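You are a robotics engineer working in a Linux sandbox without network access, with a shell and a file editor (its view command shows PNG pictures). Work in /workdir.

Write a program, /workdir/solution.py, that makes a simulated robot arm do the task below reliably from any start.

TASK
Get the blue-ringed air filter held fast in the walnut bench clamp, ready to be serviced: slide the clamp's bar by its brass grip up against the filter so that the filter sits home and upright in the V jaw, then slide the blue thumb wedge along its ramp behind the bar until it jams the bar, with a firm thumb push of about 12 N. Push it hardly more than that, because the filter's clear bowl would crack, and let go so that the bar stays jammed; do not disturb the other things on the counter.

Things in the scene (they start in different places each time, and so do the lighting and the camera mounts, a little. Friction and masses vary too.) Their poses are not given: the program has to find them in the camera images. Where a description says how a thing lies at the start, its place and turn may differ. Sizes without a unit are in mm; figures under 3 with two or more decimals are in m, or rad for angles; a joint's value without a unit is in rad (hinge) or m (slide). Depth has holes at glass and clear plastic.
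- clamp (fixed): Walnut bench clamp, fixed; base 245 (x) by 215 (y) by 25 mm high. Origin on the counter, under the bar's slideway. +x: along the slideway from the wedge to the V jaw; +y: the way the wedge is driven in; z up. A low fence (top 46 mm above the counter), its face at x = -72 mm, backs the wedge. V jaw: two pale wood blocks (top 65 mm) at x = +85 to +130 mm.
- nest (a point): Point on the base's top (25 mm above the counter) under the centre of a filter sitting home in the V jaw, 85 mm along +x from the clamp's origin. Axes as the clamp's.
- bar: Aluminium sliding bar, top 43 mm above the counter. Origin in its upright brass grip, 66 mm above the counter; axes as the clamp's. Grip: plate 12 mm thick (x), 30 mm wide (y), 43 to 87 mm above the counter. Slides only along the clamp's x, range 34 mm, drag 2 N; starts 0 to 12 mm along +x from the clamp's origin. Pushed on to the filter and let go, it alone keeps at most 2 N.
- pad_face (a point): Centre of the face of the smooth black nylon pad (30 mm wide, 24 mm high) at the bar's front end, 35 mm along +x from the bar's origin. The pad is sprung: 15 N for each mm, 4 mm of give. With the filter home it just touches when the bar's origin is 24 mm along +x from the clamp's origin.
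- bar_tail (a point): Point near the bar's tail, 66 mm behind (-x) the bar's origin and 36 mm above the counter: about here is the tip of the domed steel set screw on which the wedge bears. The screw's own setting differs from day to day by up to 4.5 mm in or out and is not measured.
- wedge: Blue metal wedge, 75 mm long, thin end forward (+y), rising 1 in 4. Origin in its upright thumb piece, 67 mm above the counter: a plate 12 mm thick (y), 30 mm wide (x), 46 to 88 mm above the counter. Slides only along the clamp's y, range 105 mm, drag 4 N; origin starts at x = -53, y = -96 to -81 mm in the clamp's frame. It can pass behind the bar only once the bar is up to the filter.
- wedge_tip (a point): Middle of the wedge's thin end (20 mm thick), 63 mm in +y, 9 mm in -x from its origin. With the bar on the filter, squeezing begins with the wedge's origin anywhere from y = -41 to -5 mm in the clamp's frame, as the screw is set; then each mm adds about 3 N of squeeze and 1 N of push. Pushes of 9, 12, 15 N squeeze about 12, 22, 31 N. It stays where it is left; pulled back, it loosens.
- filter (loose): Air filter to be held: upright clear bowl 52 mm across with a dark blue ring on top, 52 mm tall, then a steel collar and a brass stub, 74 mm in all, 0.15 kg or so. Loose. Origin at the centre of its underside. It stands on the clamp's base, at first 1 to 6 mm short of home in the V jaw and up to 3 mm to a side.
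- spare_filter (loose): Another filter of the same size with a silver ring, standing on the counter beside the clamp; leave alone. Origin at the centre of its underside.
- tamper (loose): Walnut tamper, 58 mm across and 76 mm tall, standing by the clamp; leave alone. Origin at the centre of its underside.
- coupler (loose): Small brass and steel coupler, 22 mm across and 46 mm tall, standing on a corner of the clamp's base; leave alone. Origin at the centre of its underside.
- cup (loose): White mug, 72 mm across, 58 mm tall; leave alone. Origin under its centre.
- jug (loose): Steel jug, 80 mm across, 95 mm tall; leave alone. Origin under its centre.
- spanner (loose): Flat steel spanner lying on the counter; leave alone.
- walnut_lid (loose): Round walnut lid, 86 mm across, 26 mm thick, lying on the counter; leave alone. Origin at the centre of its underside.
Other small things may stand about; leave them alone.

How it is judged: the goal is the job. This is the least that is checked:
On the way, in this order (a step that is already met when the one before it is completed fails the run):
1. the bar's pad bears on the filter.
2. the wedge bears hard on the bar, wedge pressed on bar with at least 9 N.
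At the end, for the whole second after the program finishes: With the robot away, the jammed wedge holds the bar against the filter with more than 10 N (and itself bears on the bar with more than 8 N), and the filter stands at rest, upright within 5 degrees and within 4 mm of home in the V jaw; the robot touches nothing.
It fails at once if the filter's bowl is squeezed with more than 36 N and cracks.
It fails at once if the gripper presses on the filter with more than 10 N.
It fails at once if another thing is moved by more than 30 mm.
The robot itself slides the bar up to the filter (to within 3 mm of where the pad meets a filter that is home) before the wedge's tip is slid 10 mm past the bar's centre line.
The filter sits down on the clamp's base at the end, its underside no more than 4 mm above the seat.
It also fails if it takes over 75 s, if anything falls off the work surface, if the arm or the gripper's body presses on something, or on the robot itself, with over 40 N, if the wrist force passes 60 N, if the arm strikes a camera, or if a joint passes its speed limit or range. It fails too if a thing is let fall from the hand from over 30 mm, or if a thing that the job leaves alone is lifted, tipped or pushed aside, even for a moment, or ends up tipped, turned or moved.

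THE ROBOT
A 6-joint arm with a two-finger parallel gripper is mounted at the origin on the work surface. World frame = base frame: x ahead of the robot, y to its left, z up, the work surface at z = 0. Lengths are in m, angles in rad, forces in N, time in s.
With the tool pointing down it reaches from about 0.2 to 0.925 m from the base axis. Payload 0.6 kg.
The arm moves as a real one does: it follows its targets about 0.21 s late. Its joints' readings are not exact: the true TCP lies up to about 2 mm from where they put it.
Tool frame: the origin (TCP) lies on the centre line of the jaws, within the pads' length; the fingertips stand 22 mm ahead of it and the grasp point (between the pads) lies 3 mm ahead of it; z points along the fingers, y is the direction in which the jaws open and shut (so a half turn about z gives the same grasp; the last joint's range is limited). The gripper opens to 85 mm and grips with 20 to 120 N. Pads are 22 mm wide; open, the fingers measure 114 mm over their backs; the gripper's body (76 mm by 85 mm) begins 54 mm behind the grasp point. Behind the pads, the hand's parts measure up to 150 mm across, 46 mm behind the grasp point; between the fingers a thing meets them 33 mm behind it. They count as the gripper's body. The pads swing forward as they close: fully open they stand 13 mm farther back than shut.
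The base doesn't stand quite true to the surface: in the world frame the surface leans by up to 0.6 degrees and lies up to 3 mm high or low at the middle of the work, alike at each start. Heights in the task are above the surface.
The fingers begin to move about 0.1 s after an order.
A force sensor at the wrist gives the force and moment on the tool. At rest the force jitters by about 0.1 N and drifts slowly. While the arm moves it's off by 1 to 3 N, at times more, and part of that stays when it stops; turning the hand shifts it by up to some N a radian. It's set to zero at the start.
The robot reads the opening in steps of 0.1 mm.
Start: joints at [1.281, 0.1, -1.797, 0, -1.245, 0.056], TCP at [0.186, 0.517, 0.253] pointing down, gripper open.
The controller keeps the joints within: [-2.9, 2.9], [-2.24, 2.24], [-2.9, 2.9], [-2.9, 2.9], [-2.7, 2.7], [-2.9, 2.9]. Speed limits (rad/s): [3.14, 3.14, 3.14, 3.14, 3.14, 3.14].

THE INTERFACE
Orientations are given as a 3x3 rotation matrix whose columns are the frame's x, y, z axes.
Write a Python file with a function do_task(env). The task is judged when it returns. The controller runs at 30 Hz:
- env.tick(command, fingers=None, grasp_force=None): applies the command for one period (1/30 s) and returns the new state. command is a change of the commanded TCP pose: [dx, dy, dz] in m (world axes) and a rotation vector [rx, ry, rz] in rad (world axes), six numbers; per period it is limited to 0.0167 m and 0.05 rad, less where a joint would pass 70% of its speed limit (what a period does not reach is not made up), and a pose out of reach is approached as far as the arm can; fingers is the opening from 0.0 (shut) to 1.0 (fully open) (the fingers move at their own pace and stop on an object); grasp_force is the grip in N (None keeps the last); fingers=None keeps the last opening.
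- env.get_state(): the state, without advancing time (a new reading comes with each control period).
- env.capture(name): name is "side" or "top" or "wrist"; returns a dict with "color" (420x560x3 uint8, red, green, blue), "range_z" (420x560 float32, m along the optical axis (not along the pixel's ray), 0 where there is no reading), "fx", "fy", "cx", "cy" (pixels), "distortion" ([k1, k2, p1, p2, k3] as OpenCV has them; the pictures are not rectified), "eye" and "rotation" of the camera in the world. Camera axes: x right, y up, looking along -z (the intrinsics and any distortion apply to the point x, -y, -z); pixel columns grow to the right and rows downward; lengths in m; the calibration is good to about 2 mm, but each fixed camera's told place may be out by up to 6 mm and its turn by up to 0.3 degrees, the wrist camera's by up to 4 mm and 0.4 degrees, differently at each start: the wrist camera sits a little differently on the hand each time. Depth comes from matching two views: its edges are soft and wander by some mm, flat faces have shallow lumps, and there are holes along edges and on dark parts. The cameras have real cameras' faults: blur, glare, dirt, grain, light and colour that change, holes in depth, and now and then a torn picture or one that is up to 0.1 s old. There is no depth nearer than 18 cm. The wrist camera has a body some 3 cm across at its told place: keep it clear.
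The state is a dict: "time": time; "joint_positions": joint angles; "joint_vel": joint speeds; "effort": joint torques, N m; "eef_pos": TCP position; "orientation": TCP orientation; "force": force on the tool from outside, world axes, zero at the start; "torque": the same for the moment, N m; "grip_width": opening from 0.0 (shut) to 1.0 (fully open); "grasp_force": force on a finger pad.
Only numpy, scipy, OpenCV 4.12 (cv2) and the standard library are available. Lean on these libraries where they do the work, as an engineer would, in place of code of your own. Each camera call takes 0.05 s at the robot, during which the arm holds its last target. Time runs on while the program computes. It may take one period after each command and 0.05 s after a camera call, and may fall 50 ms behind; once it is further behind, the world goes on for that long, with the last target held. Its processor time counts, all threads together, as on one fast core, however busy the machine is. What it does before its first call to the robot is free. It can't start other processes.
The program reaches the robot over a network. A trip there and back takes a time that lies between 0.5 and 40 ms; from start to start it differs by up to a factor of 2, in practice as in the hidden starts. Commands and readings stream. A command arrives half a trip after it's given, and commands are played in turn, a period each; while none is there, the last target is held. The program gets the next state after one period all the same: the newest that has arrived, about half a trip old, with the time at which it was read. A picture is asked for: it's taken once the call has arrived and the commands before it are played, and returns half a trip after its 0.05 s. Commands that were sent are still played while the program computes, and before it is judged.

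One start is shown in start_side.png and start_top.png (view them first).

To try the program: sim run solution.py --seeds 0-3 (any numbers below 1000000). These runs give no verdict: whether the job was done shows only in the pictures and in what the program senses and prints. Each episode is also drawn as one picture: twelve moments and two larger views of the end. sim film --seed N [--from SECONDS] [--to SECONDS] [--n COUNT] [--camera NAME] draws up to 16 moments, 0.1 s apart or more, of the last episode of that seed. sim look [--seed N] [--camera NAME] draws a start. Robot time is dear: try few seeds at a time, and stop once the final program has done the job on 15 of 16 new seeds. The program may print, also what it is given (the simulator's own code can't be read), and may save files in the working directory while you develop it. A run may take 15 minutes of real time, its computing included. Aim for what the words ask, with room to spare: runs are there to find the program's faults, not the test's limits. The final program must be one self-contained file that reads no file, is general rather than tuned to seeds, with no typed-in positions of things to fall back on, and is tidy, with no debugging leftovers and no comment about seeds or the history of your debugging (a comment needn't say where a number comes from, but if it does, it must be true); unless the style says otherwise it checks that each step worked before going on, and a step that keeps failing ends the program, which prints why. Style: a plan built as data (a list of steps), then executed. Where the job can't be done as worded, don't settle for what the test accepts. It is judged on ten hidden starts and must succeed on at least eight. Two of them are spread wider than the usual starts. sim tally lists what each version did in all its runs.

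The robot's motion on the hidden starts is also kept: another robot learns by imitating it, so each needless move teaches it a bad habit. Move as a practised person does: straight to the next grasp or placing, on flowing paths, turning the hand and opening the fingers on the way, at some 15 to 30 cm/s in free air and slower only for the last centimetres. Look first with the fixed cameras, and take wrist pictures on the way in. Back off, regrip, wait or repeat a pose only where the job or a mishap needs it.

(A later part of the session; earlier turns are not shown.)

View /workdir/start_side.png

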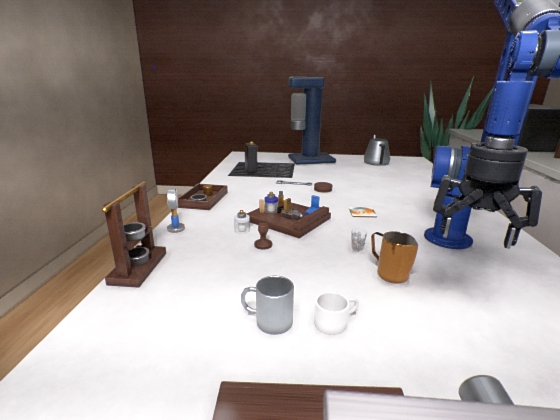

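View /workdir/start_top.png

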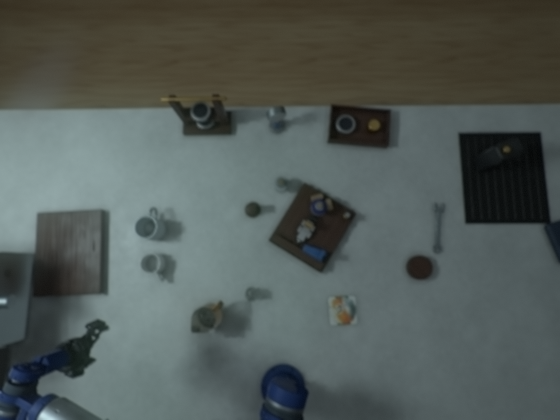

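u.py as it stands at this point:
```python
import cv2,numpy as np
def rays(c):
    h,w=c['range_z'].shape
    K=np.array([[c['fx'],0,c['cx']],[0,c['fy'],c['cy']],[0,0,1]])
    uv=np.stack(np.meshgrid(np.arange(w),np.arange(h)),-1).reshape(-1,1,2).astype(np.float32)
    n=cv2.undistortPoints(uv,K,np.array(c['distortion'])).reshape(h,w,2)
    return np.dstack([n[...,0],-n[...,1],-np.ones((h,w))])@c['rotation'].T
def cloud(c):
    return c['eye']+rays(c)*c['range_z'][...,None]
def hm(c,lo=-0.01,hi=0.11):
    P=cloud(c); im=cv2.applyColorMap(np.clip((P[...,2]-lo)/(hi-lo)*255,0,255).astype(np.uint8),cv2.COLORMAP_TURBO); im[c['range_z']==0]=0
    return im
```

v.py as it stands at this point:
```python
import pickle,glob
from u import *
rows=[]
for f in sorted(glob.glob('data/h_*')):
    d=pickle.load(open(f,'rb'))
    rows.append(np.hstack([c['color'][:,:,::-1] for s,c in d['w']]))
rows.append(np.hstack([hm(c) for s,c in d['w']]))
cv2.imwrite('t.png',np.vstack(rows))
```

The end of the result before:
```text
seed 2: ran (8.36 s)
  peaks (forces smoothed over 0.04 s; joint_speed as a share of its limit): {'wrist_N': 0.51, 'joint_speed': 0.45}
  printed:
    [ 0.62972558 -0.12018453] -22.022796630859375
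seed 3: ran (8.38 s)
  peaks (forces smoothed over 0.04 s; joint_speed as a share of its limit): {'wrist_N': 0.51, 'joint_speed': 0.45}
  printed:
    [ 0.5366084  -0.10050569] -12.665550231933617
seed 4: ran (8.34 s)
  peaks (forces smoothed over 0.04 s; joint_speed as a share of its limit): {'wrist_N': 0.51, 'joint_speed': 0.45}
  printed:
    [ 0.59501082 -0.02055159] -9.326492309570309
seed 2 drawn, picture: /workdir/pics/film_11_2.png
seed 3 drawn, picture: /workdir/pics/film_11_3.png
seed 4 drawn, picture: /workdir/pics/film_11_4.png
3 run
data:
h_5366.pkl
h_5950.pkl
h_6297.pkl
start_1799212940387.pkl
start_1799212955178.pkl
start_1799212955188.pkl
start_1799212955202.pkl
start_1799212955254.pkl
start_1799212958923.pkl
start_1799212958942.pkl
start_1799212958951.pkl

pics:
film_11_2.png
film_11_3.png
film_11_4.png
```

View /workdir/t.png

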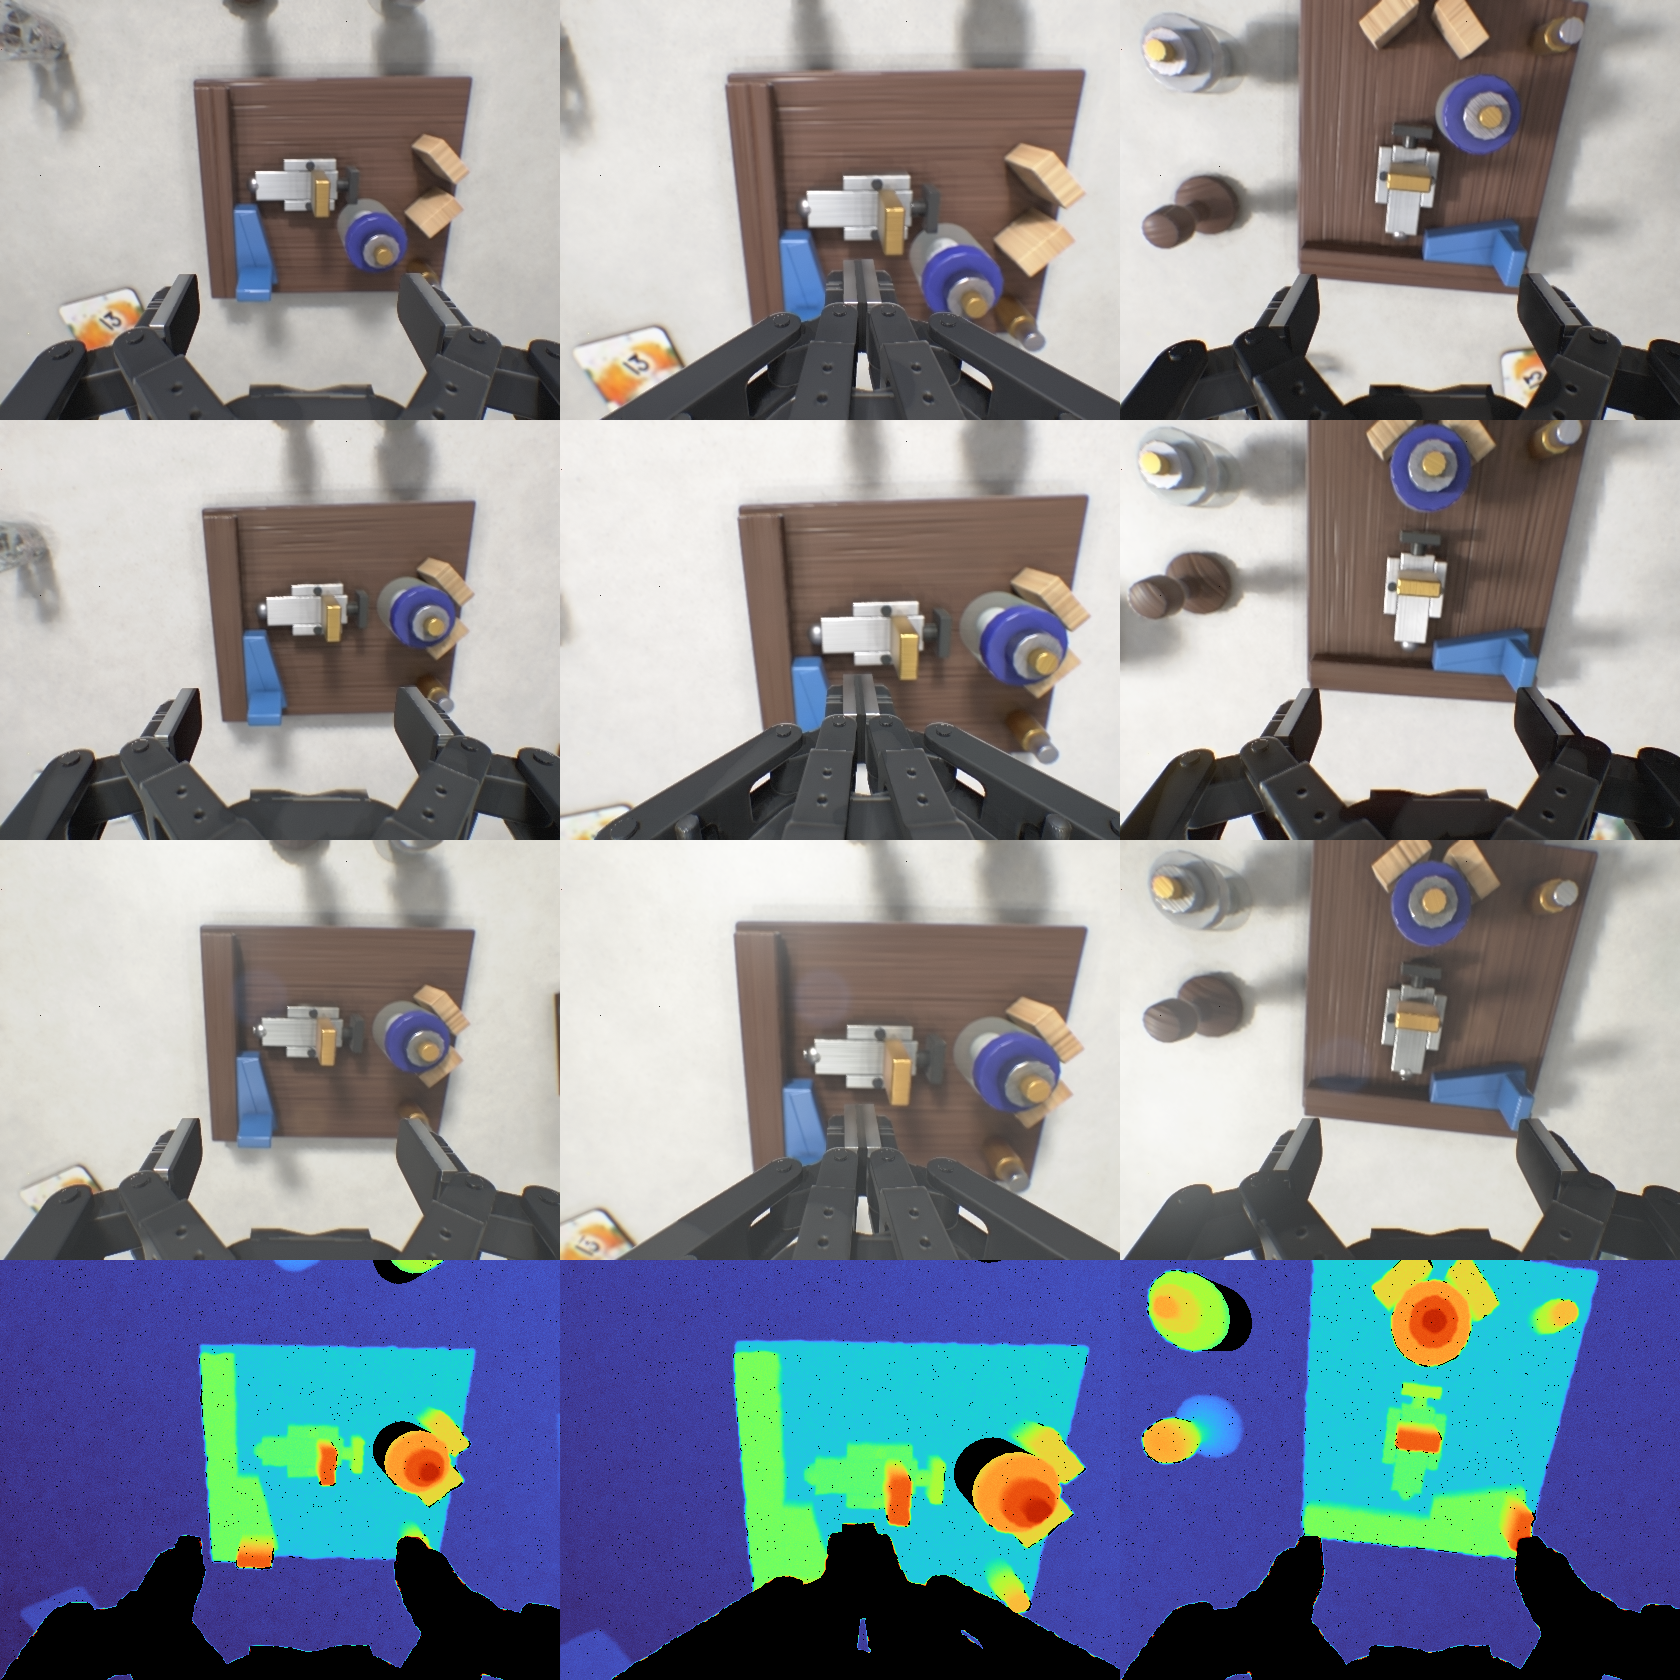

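```bash
cd /workdir; cat >> u.py <<'E'
def plot(series,fn,W=1500,H=260):
    """series: list of (title,t,[ys])"""
    out=[]
    cols=[(0,0,220),(0,150,0),(220,0,0),(0,0,0),(200,0,200),(0,160,200)]
    for title,t,ys in series:
        im=np.full((H,W,3),255,np.uint8); t=np.array(t); ys=[np.array(y) for y in ys]
        lo=min(y.min() for y in ys);hi=max(y.max() for y in ys)+1e-9
        X=lambda t_:60+(t_-t.min())/(np.ptp(t)+1e-9)*(W-70); Y=lambda y:H-20-(y-lo)/(hi-lo)*(H-40)
        def ticks(a,b,n):
            s=10**np.floor(np.log10((b-a)/n)); s*=next(k for k in (1,2,5,10) if (b-a)/(s*k)<=n); return np.arange(np.ceil(a/s)*s,b,s)
        for v in ticks(lo,hi,10): cv2.line(im,(60,int(Y(v))),(W,int(Y(v))),(220,)*3); cv2.putText(im,'%.4g'%round(v,6),(2,int(Y(v))+4),0,.4,(0,0,0))
        for v in ticks(t.min(),t.max(),25): cv2.line(im,(int(X(v)),0),(int(X(v)),H-20),(220,)*3); cv2.putText(im,'%.4g'%round(v,6),(int(X(v))-8,H-5),0,.4,(0,0,0))
        for y,c in zip(ys,cols): cv2.polylines(im,[np.c_[X(t),Y(y)].astype(np.int32)],False,c,1,cv2.LINE_AA)
        cv2.putText(im,title,(70,14),0,.5,(0,0,0)); out.append(im)
    cv2.imwrite(fn,np.vstack(out))
E
cat > v.py <<'E'
import pickle,glob
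from u import *
rows=[]
for f in sorted(glob.glob('data/h_*')):
    d=pickle.load(open(f,'rb')); C,a=d['rough']; R=np.array([[np.cos(a),np.sin(a)],[-np.sin(a),np.cos(a)]])
    row=[]
    for k in (0,2):
        c=d['w'][k][1]; P=cloud(c)[c['range_z']>0]; q=(P[:,:2]-C)@R.T*1000; z=P[:,2]*1000
        near=(abs(q)<160).all(1); q=q[near];z=z[near]
        g=np.full((320,320),-20.); ij=(q+160).astype(int); np.maximum.at(g,(319-ij[:,1],ij[:,0]),z)
        im=cv2.applyColorMap(np.clip((g+10)/120*255,0,255).astype(np.uint8),cv2.COLORMAP_TURBO); im[g==-20]=0
        im=cv2.resize(im,None,fx=2,fy=2,interpolation=0); im[::40,:]//=2; im[:,::40]//=2; row.append(im)
        z0=np.median(z[z<10]); print(f,k,'table',z0,'base',np.median(z[(z>15)&(z<35)]))
        def ext(n,m): print('   ',n,np.percentile(q[m],[1,99],axis=0).T.round(1).tolist(),np.median(z[m]).round(1))
        z=z-z0
        ext('base',(z>20)&(z<30)&(abs(q[:,0])<135)&(abs(q[:,1])<115))
        ext('fence',(z>42)&(z<50)&(q[:,0]<-70)&(q[:,1]>25)&(q[:,1]<115))
        ext('grip',(z>82)&(abs(q[:,0]+10)<25)&(abs(q[:,1])<40))
        ext('thumb',(z>82)&(q[:,0]<-40)&(q[:,1]<-40))
        ext('stub',(z>95)&(q[:,0]>10))
        ext('ring',(z>72)&(q[:,0]>10)&(abs(q[:,1])<70))
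    rows.append(np.vstack(row))
cv2.imwrite('t.png',np.hstack(rows))
L=d['log'];t=[s['time'] for p,s in L]
cmd=np.array([p for p,s in L]);pos=np.array([s['eef_pos'] for p,s in L]);F=np.array([s['force'] for p,s in L])
plot([('cmd y, pos y',t,[cmd[:,1],pos[:,1]]),('z',t,[cmd[:,2],pos[:,2]]),('err mm',t,np.clip((cmd-pos).T*1000,-5,5)),('F',t,F.T),('w',t,[[s['grip_width'] for p,s in L]])],'s.png')
E
python3 v.py
```

View /workdir/t.png

View /workdir/s.png

```text
data/h_5366.pkl 0 table 0.9036914740478408 base 25.894813573030362
    base [[-93.0, 115.9], [-96.5, 111.4]] 25.0
    fence [[-119.4, -92.7], [25.9, 103.1]] 45.7
    grip [[-22.3, -11.0], [6.5, 34.7]] 86.7
    thumb [[-126.4, -59.1], [-115.9, -50.3]] 86.9
    stub [[16.6, 136.3], [-152.6, -5.6]] 98.4
    ring [[10.8, 66.8], [-49.3, 2.1]] 78.4
data/h_5366.pkl 2 table 0.4652891383506996 base 25.885647947593768
    base [[-90.8, 115.3], [-96.9, 111.8]] 25.4
    fence [[-118.7, -91.3], [25.7, 103.2]] 46.3
    grip [[-21.6, -9.6], [7.2, 35.4]] 87.0
    thumb [[-139.9, -50.9], [-81.7, -48.8]] 87.1
    stub [[26.6, 39.6], [-29.0, -16.0]] 98.6
    ring [[11.0, 56.7], [-45.3, 2.7]] 78.0
data/h_5950.pkl 0 table -1.8333947248400095 base 23.07223780698636
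    base [[-88.4, 122.3], [-100.4, 107.1]] 24.9
    fence [[-112.8, -86.5], [25.5, 96.0]] 45.4
    grip [[-12.9, 11.8], [-3.5, 30.9]] 86.3
    thumb [[-151.5, -50.2], [-122.3, -48.0]] 86.4
    stub [[13.5, 120.4], [-123.4, 22.7]] 98.4
    ring [[37.8, 92.8], [-48.6, 41.0]] 77.9
data/h_5950.pkl 2 table -2.2139775013759744 base 22.774719685376976
    base [[-83.2, 113.6], [-101.7, 106.0]] 25.0
    fence [[-111.0, -84.0], [25.8, 96.1]] 45.9
    grip [[-11.1, 0.2], [1.6, 29.2]] 86.3
    thumb [[-132.8, -45.8], [-121.8, -47.9]] 86.5
    stub [[63.9, 76.0], [10.8, 23.7]] 98.4
    ring [[46.2, 93.3], [-5.5, 40.3]] 77.8
data/h_6297.pkl 0 table -1.3525142209754315 base 23.478883033457464
    base [[-89.7, 118.6], [-104.2, 103.7]] 24.8
    fence [[-116.2, -89.7], [25.7, 98.4]] 45.1
    grip [[-17.1, -6.3], [-2.3, 27.8]] 86.3
    thumb [[-110.0, -58.3], [-81.0, -67.4]] 86.1
    stub [[15.9, 110.6], [-133.5, 19.7]] 99.0
    ring [[38.9, 87.4], [-37.2, 37.9]] 78.2
data/h_6297.pkl 2 table -1.7965933176340432 base 23.326666648873505
    base [[-92.2, 113.7], [-104.9, 105.3]] 25.1
    fence [[-120.1, -92.4], [25.8, 100.1]] 45.7
    grip [[-21.1, -9.2], [1.0, 29.0]] 87.0
    thumb [[-121.6, -59.1], [-131.9, -43.7]] 87.1
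    stub [[54.6, 66.9], [8.8, 22.1]] 99.1
    ring [[37.3, 84.2], [-7.9, 38.9]] 78.0
```

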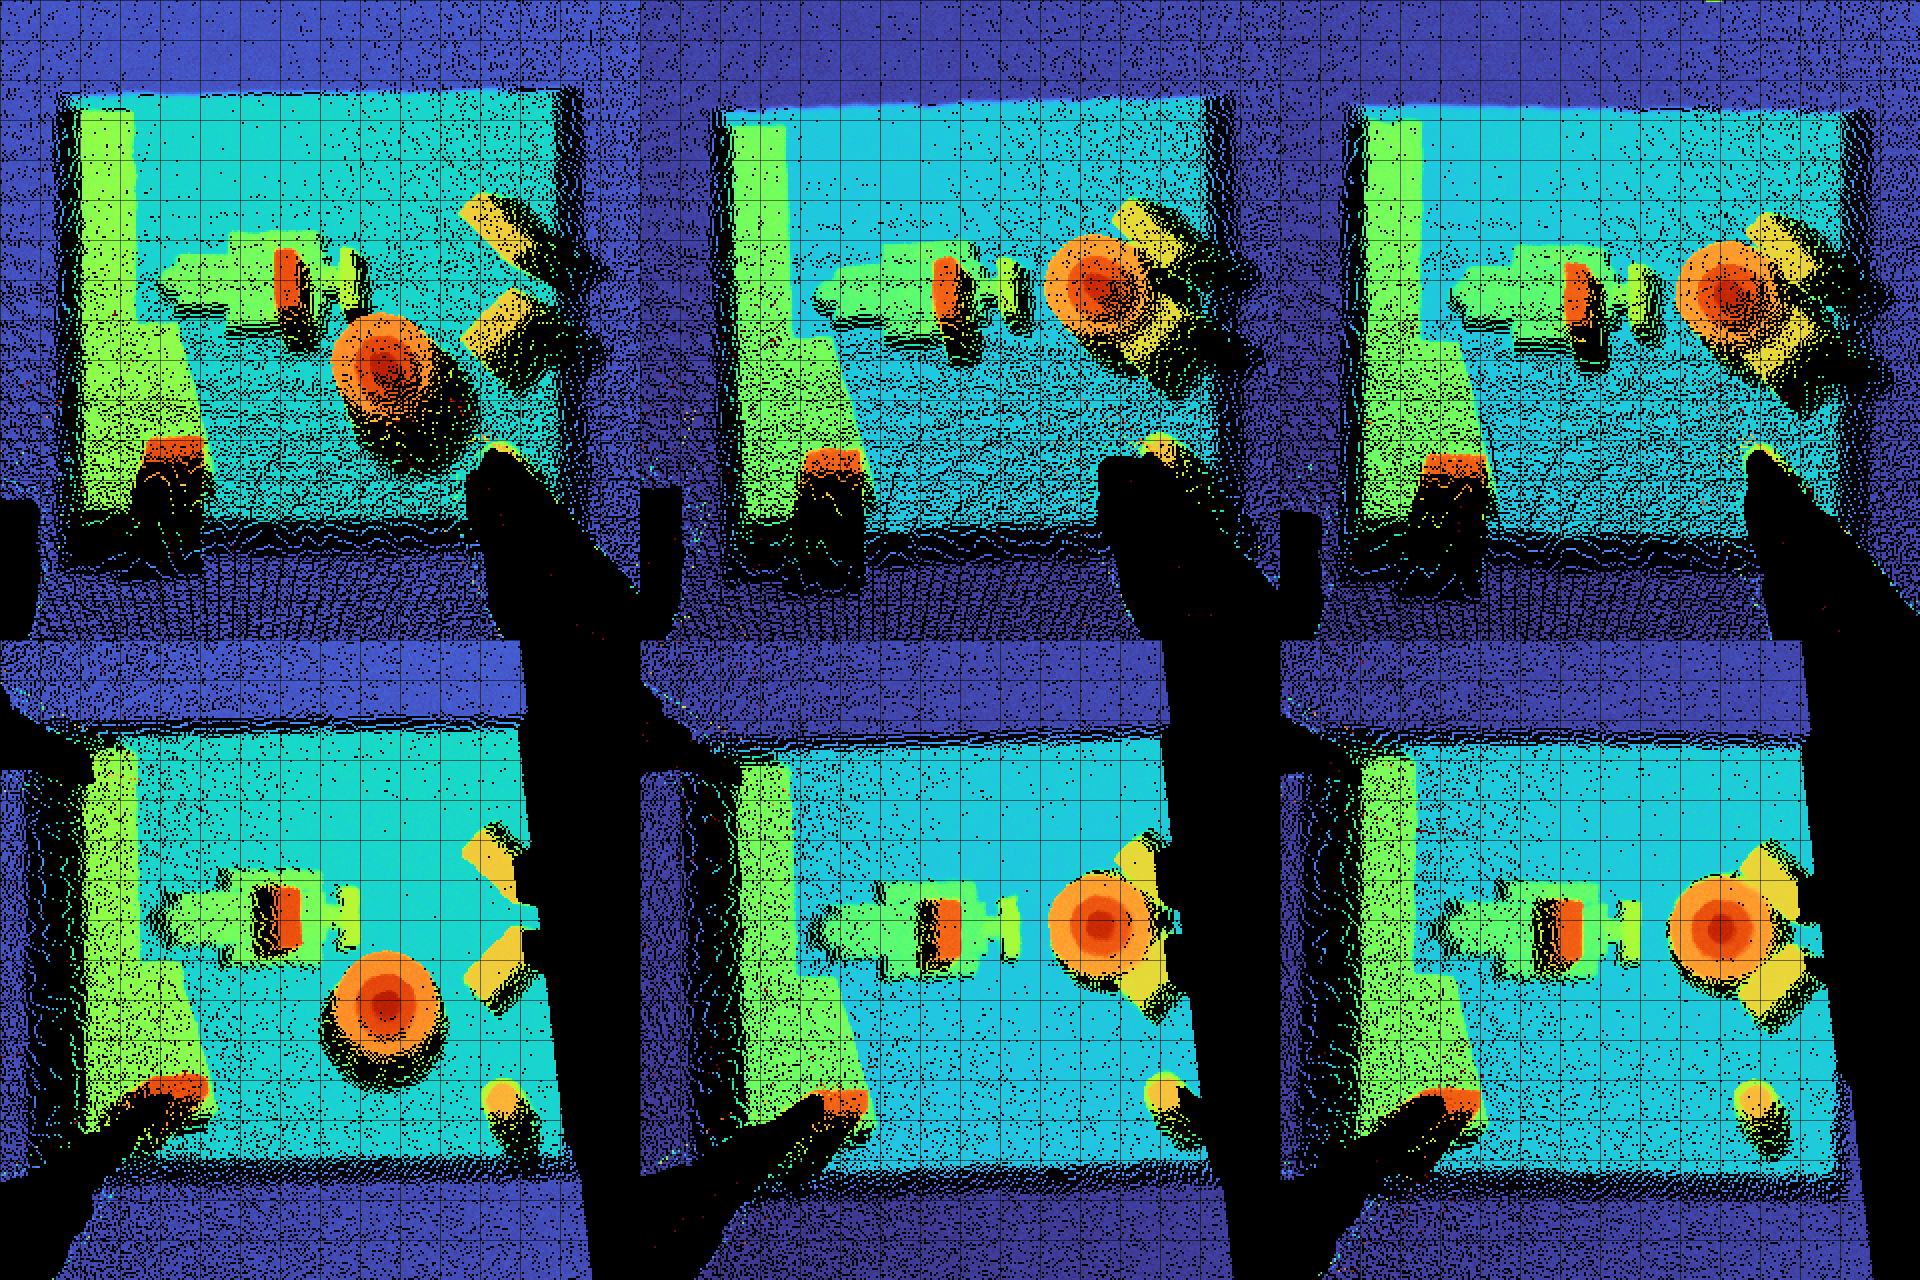

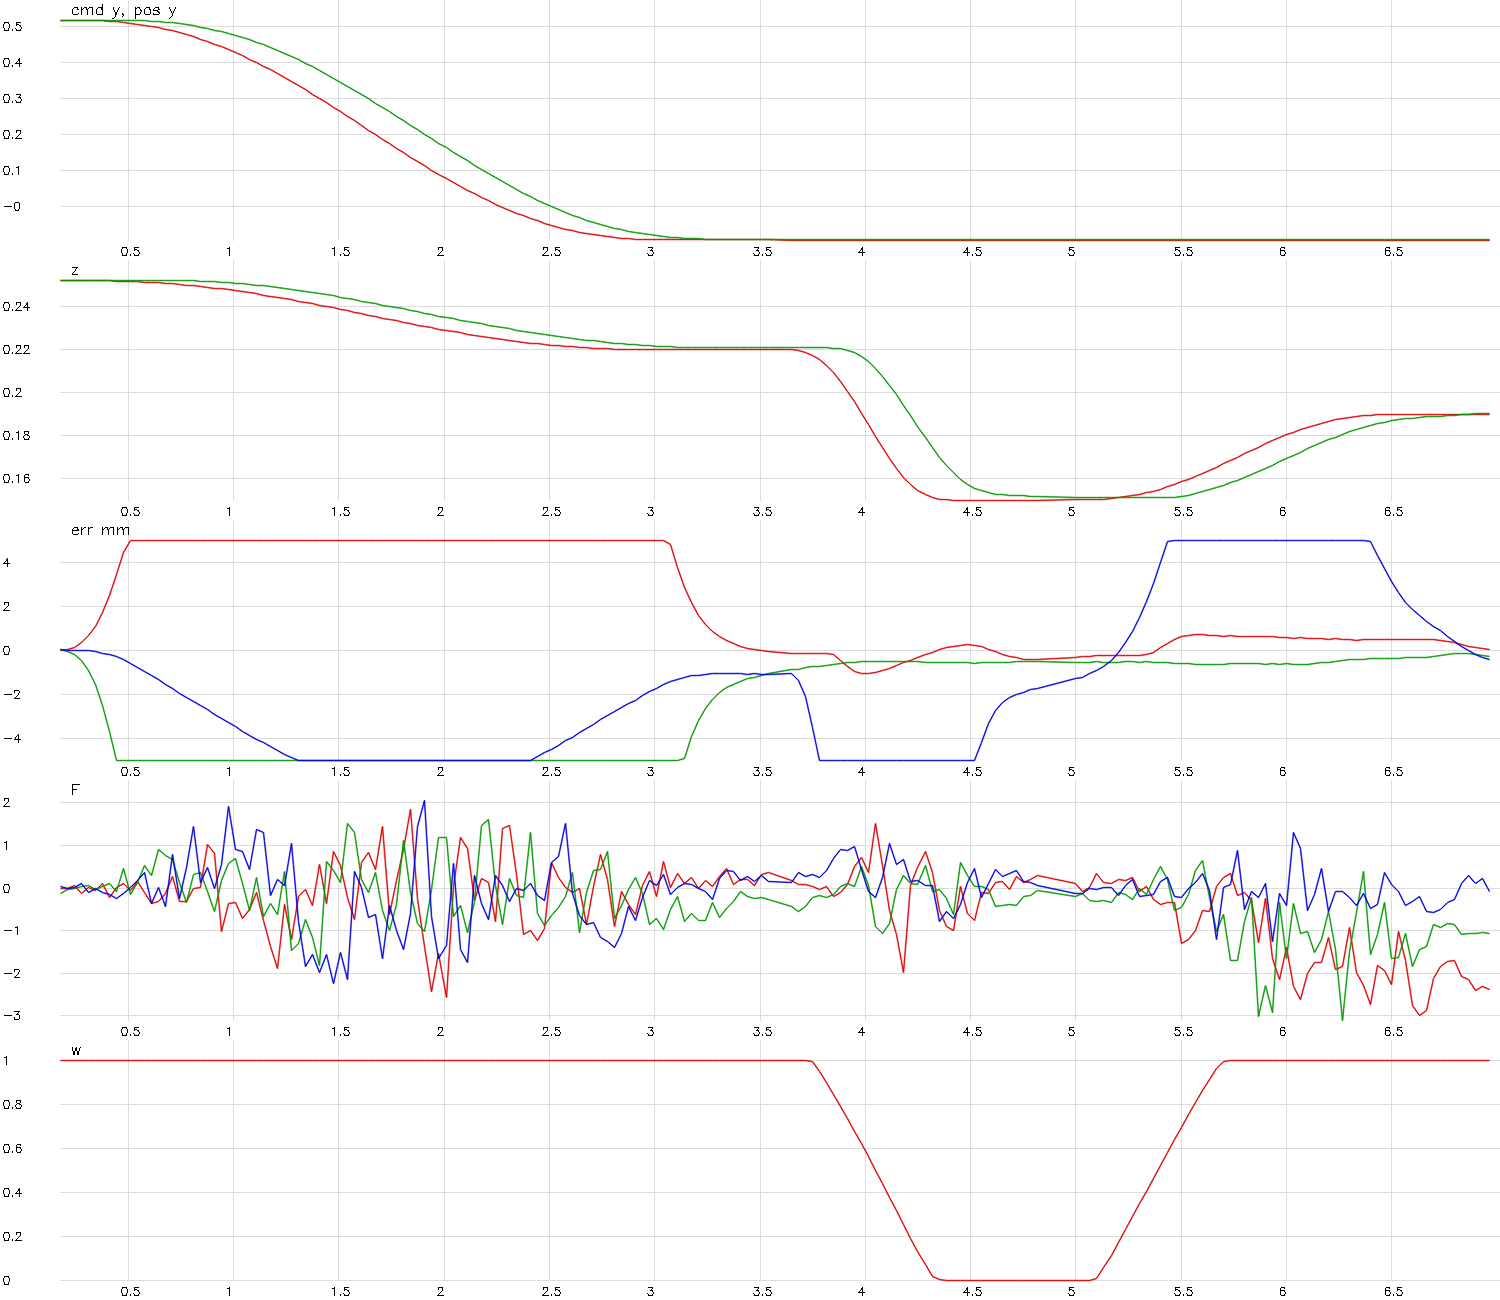

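```bash
cd /workdir; cat > per.py <<'E'
from dataclasses import dataclass, replace

import cv2
import numpy as np
from scipy.ndimage import gaussian_filter, map_coordinates
from scipy.optimize import least_squares
from scipy.spatial.transform import Rotation

MM = 1e-3

# ---- The clamp, in its own frame (mm) ----
BASE_TOP = 25
BASE_X, BASE_Y = (-100, 145), (-122.5, 92.5)
NEST = np.array([85.0, 0.0])
BAR_HOME = 24             # the bar's origin when its pad meets a filter that is home
PLATE_HALF = 6            # half the thickness of the grip and of the thumb piece
WEDGE_X = -53
WEDGE_TIP = 63            # from the wedge's origin to its thin end
WEDGE_BITE = (-41, -5)    # where the wedge's origin may be when squeezing begins
FILTER_RADIUS, FILTER_HEIGHT = 26, 74

# Blocks as (centre x, centre y, length, width, turn in degrees, top), lowest first.
FIXED_BLOCKS = [
    (22.5, -15, 245, 215, 0, BASE_TOP),
    (-4, 0, 44, 46, 0, 43),         # slideway
    (-86, -15, 28, 200, 0, 46),     # fence
    (108, 26, 36, 18, -45, 65),     # V jaw
    (108, -26, 36, 18, 45, 65),
]
# Parts that move, at the middle of their starting range.
MOVING_BLOCKS = [
    (-8, 0, 98, 26, 0, 43),         # bar
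    (-57, -63, 30, 75, 0, 46),      # wedge
    (6, 0, 12, 30, 0, 87),          # grip
    (-53, -88, 30, 12, 0, 88),      # thumb piece
]
MAP_HALF = 200            # a height map of the clamp reaches this far from its origin


class StepFailed(Exception):
    """A step did not have the result it should have."""


def turn(angle):
    """Matrix of a turn in the plane."""
    c, s = np.cos(angle), np.sin(angle)
    return np.array([[c, -s], [s, c]])


@dataclass
class Frame:
    """The clamp's frame: its origin in the world (mm) and its turn about z."""
    origin: np.ndarray
    yaw: float

    def to_world(self, p):
        return np.r_[self.origin + turn(self.yaw) @ p[:2], p[2]]

    def to_local(self, p):
        return np.concatenate([(p[..., :2] - self.origin) @ turn(self.yaw), p[..., 2:]], axis=-1)


def height_map(blocks):
    """Heights of the blocks on a 1 mm grid about the clamp's origin, indexed [x, y]."""
    grid = np.moveaxis(np.mgrid[-MAP_HALF:MAP_HALF + 1, -MAP_HALF:MAP_HALF + 1], 0, -1)
    heights = np.zeros(grid.shape[:2], np.float32)
    for x, y, length, width, degrees, top in blocks:
        offset = np.abs((grid - (x, y)) @ turn(np.radians(degrees)))
        heights[(offset <= (length / 2, width / 2)).all(axis=-1)] = top
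    return heights


def sample(grid, xy):
    return map_coordinates(grid, (xy + MAP_HALF).T, order=1, mode="nearest")


WHOLE_MAP = gaussian_filter(height_map(FIXED_BLOCKS + MOVING_BLOCKS), 3)
FIXED_MAP = height_map(FIXED_BLOCKS)
FIXED_MAPS_BLURRED = [gaussian_filter(FIXED_MAP, blur) for blur in (5, 2)]


def point_cloud(picture, stride):
    """World points (mm) of every stride-th pixel that has a depth."""
    depth = picture["range_z"][::stride, ::stride]
    rows, cols = np.nonzero(depth > 0)
    if not len(rows):
        raise StepFailed("the picture has no depth")
    matrix = np.array([[picture["fx"], 0, picture["cx"]], [0, picture["fy"], picture["cy"]], [0, 0, 1]])
    pixels = np.c_[cols, rows].astype(np.float32)[:, None] * stride
    xy = cv2.undistortPoints(pixels, matrix, np.asarray(picture["distortion"]))[:, 0]
    rays = np.c_[xy[:, 0], -xy[:, 1], -np.ones(len(xy))] @ np.asarray(picture["rotation"]).T
    return (picture["eye"] + rays * depth[rows, cols, None]) / MM


def search_clamp(points):
    """Rough frame of the clamp: the best match of its height map over the arm's reach."""
    cell, corner, shape = 6, np.array([0, -700]), (170, 234)
    points = points[np.abs(points[:, 2]) < 150]
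    edges = [corner[k] + cell * (np.arange(shape[k] + 1) - 0.5) for k in (0, 1)]
    count = np.histogram2d(points[:, 0], points[:, 1], edges)[0]
    total = np.histogram2d(points[:, 0], points[:, 1], edges, weights=np.clip(points[:, 2], -10, 65))[0]
    seen = (gaussian_filter(total, 0.6) / (gaussian_filter(count, 0.6) + 1e-9)).astype(np.float32)
    half = 27
    offsets = np.moveaxis(np.mgrid[-half:half + 1, -half:half + 1], 0, -1) * cell
    middle = np.array([np.mean(BASE_X), np.mean(BASE_Y)])
    best_score, best = -1, None
    for yaw in np.radians(np.arange(-180, 180, 5)):
        template = np.minimum(sample(WHOLE_MAP, offsets.reshape(-1, 2) @ turn(yaw) + middle), 65)
        scores = cv2.matchTemplate(seen, template.reshape(offsets.shape[:2]), cv2.TM_CCOEFF_NORMED)
        place = np.array(np.unravel_index(scores.argmax(), scores.shape))
        if scores.max() > best_score:
            best_score, best = scores.max(), Frame(corner + (place + half) * cell - turn(yaw) @ middle, yaw)
    return best


def fit_clamp(points, guess, tolerance):
    """Refine the clamp's frame on its fixed parts.

    Returns the frame and the points over the base in that frame, with heights above the counter.
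    """
    local = guess.to_local(points)
    near = ((local[:, 0] > BASE_X[0] - 25) & (local[:, 0] < BASE_X[1] + 25)
            & (local[:, 1] > BASE_Y[0] - 25) & (local[:, 1] < BASE_Y[1] + 25))
    points, local = points[near], local[near]
    if len(points) < 1000:
        raise StepFailed("too little of the clamp is in view")
    level = np.median(local[:, 2] - sample(FIXED_MAP, local[:, :2]))
    points = points - (0, 0, level)
    in_slide_paths = (local[:, 0] > -66) & (local[:, 0] < -30) & (local[:, 1] < 80)
    fixed = points[~in_slide_paths & (points[:, 2] < 70)]
    fixed = fixed[::len(fixed) // 4000 + 1]

    def misfit(pose, heights):
        return sample(heights, (fixed[:, :2] - pose[:2]) @ turn(pose[2])) - fixed[:, 2]

    pose = np.r_[guess.origin, guess.yaw]
    for heights in FIXED_MAPS_BLURRED:
        pose = least_squares(misfit, pose, args=(heights,), loss="soft_l1", f_scale=4,
                             x_scale=(1, 1, 0.01), ftol=1e-3, max_nfev=10).x
    agreement = np.mean(np.abs(misfit(pose, FIXED_MAP)) < tolerance)
    frame = Frame(pose[:2], pose[2])
    return frame, frame.to_local(points), agreement
E
cat > v.py <<'E'
import pickle,glob,time
from per import *
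rows=[]
def draw(L,res=1):
    q=L[:,:2];z=L[:,2]; near=(abs(q)<160).all(1); q=q[near];z=z[near]
    g=np.full((320,320),-20.); ij=np.floor(q+160).astype(int); np.maximum.at(g,(319-ij[:,1],ij[:,0]),z)
    if res>1: g=cv2.dilate(g,np.ones((res,res)))
    im=cv2.applyColorMap(np.clip((g+10)/120*255,0,255).astype(np.uint8),cv2.COLORMAP_TURBO); im[g==-20]=0
    im=cv2.resize(im,None,fx=2,fy=2,interpolation=0)
    for x,y,l,w,a,t in FIXED_BLOCKS:
        b=cv2.boxPoints(((x,y),(l,w),a)); cv2.polylines(im,[np.c_[(b[:,0]+160)*2,(160-b[:,1])*2].round().astype(np.int32)],True,(255,255,255))
    return im
for f in sorted(glob.glob('data/start_*')):
    d=pickle.load(open(f,'rb')); t=time.process_time(); P=point_cloud(d['top'],1); g=search_clamp(P); fr,L,ag=fit_clamp(P,g,8); print(g,fr,ag,time.process_time()-t)
for f in sorted(glob.glob('data/h_*')):
    d=pickle.load(open(f,'rb')); P=point_cloud(d['top'],1); g,L,ag=fit_clamp(P,search_clamp(P),8); print(g,ag)
    row=[]
    for k in (0,1,2):
        t=time.process_time();fr,L,ag=fit_clamp(point_cloud(d['w'][k][1],2),g,4); print('   ',fr,ag,time.process_time()-t)
        P=point_cloud(d['w'][k][1],1); 
        if k!=1: row.append(draw(fr.to_local(P)))
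    rows.append(np.vstack(row))
cv2.imwrite('t.png',np.hstack(rows))
E
OMP_NUM_THREADS=1 python3 v.py
```

View /workdir/t.png

```text
Frame(origin=array([576.01442841,  26.24038106]), yaw=np.float64(-0.5235987755982988)) Frame(origin=array([576.95715817,  28.28586386]), yaw=np.float64(-0.49126109519290556)) 0.8602230483271376 0.09011793999999995
Frame(origin=array([522.14895459, -79.68768409]), yaw=np.float64(-0.2617993877991494)) Frame(origin=array([520.33127618, -80.45266055]), yaw=np.float64(-0.23192971239902066)) 0.8468606431852986 0.08322406999999998
Frame(origin=array([530.96543246, 223.38181085]), yaw=np.float64(0.6108652381980153)) Frame(origin=array([531.08931887, 223.80487386]), yaw=np.float64(0.5608870648714782)) 0.846692607003891 0.08360926000000002
Frame(origin=array([ 621.94734872, -100.89647231]), yaw=np.float64(-0.4363323129985824)) Frame(origin=array([619.37789915, -98.71888715]), yaw=np.float64(-0.3976393949339977)) 0.8551307847082495 0.08084873000000004
Frame(origin=array([580.44654822,  -3.32079971]), yaw=np.float64(-0.17453292519943295)) Frame(origin=array([580.17320535,  -2.7646435 ]), yaw=np.float64(-0.15262234468388214)) 0.8472277622656562 0.08129807
Frame(origin=array([529.5,  17. ]), yaw=np.float64(0.0)) Frame(origin=array([529.06507799,  17.44407219]), yaw=np.float64(-0.04518691298911272)) 0.8650793650793651 0.08066172999999999
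Frame(origin=array([572.89295543, 162.90392468]), yaw=np.float64(-0.08726646259971647)) Frame(origin=array([575.1629528, 163.3537216]), yaw=np.float64(-0.07348733991097148)) 0.8568120416827479 0.07661044000000006
Frame(origin=array([624.01442841, 182.24038106]), yaw=np.float64(-0.5235987755982988)) Frame(origin=array([624.17473653, 182.60092538]), yaw=np.float64(-0.4894894126395556)) 0.8473221422861711 0.07727309000000004
Frame(origin=array([520.33127618, -80.45266055]), yaw=np.float64(-0.23192971239902066)) 0.8468606431852986
    Frame(origin=array([521.66655245, -76.02678796]), yaw=np.float64(-0.20681164664711293)) 0.8888269713011981 0.016576840000000148
    Frame(origin=array([521.47077999, -75.85737525]), yaw=np.float64(-0.2101891914013405)) 0.8586707410236822 0.01592170000000004
    Frame(origin=array([522.71995727, -74.80404363]), yaw=np.float64(-0.20847638211450156)) 0.8820740740740741 0.01692060999999989
Frame(origin=array([580.17320535,  -2.7646435 ]), yaw=np.float64(-0.15262234468388214)) 0.8472277622656562
    Frame(origin=array([584.19683237,  -3.0626868 ]), yaw=np.float64(-0.1358282179648158)) 0.9008829393335233 0.016001319999999986
    Frame(origin=array([584.1411788 ,  -2.91670873]), yaw=np.float64(-0.13673121523467502)) 0.8857523302263648 0.018579668999999965
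    Frame(origin=array([585.37885297,  -2.36499306]), yaw=np.float64(-0.14269902300568676)) 0.8952879581151832 0.017145109999999963
Frame(origin=array([619.37789915, -98.71888715]), yaw=np.float64(-0.3976393949339977)) 0.8551307847082495
    Frame(origin=array([ 617.58130722, -101.04646917]), yaw=np.float64(-0.3969946670485991)) 0.8938028169014085 0.01658314999999999
    Frame(origin=array([ 617.56474335, -101.17302795]), yaw=np.float64(-0.3968179326220545)) 0.8863578192986946 0.019446269999999988
    Frame(origin=array([615.58176792, -97.14036262]), yaw=np.float64(-0.4029891691483159)) 0.8869617224880383 0.01789556999999986
```

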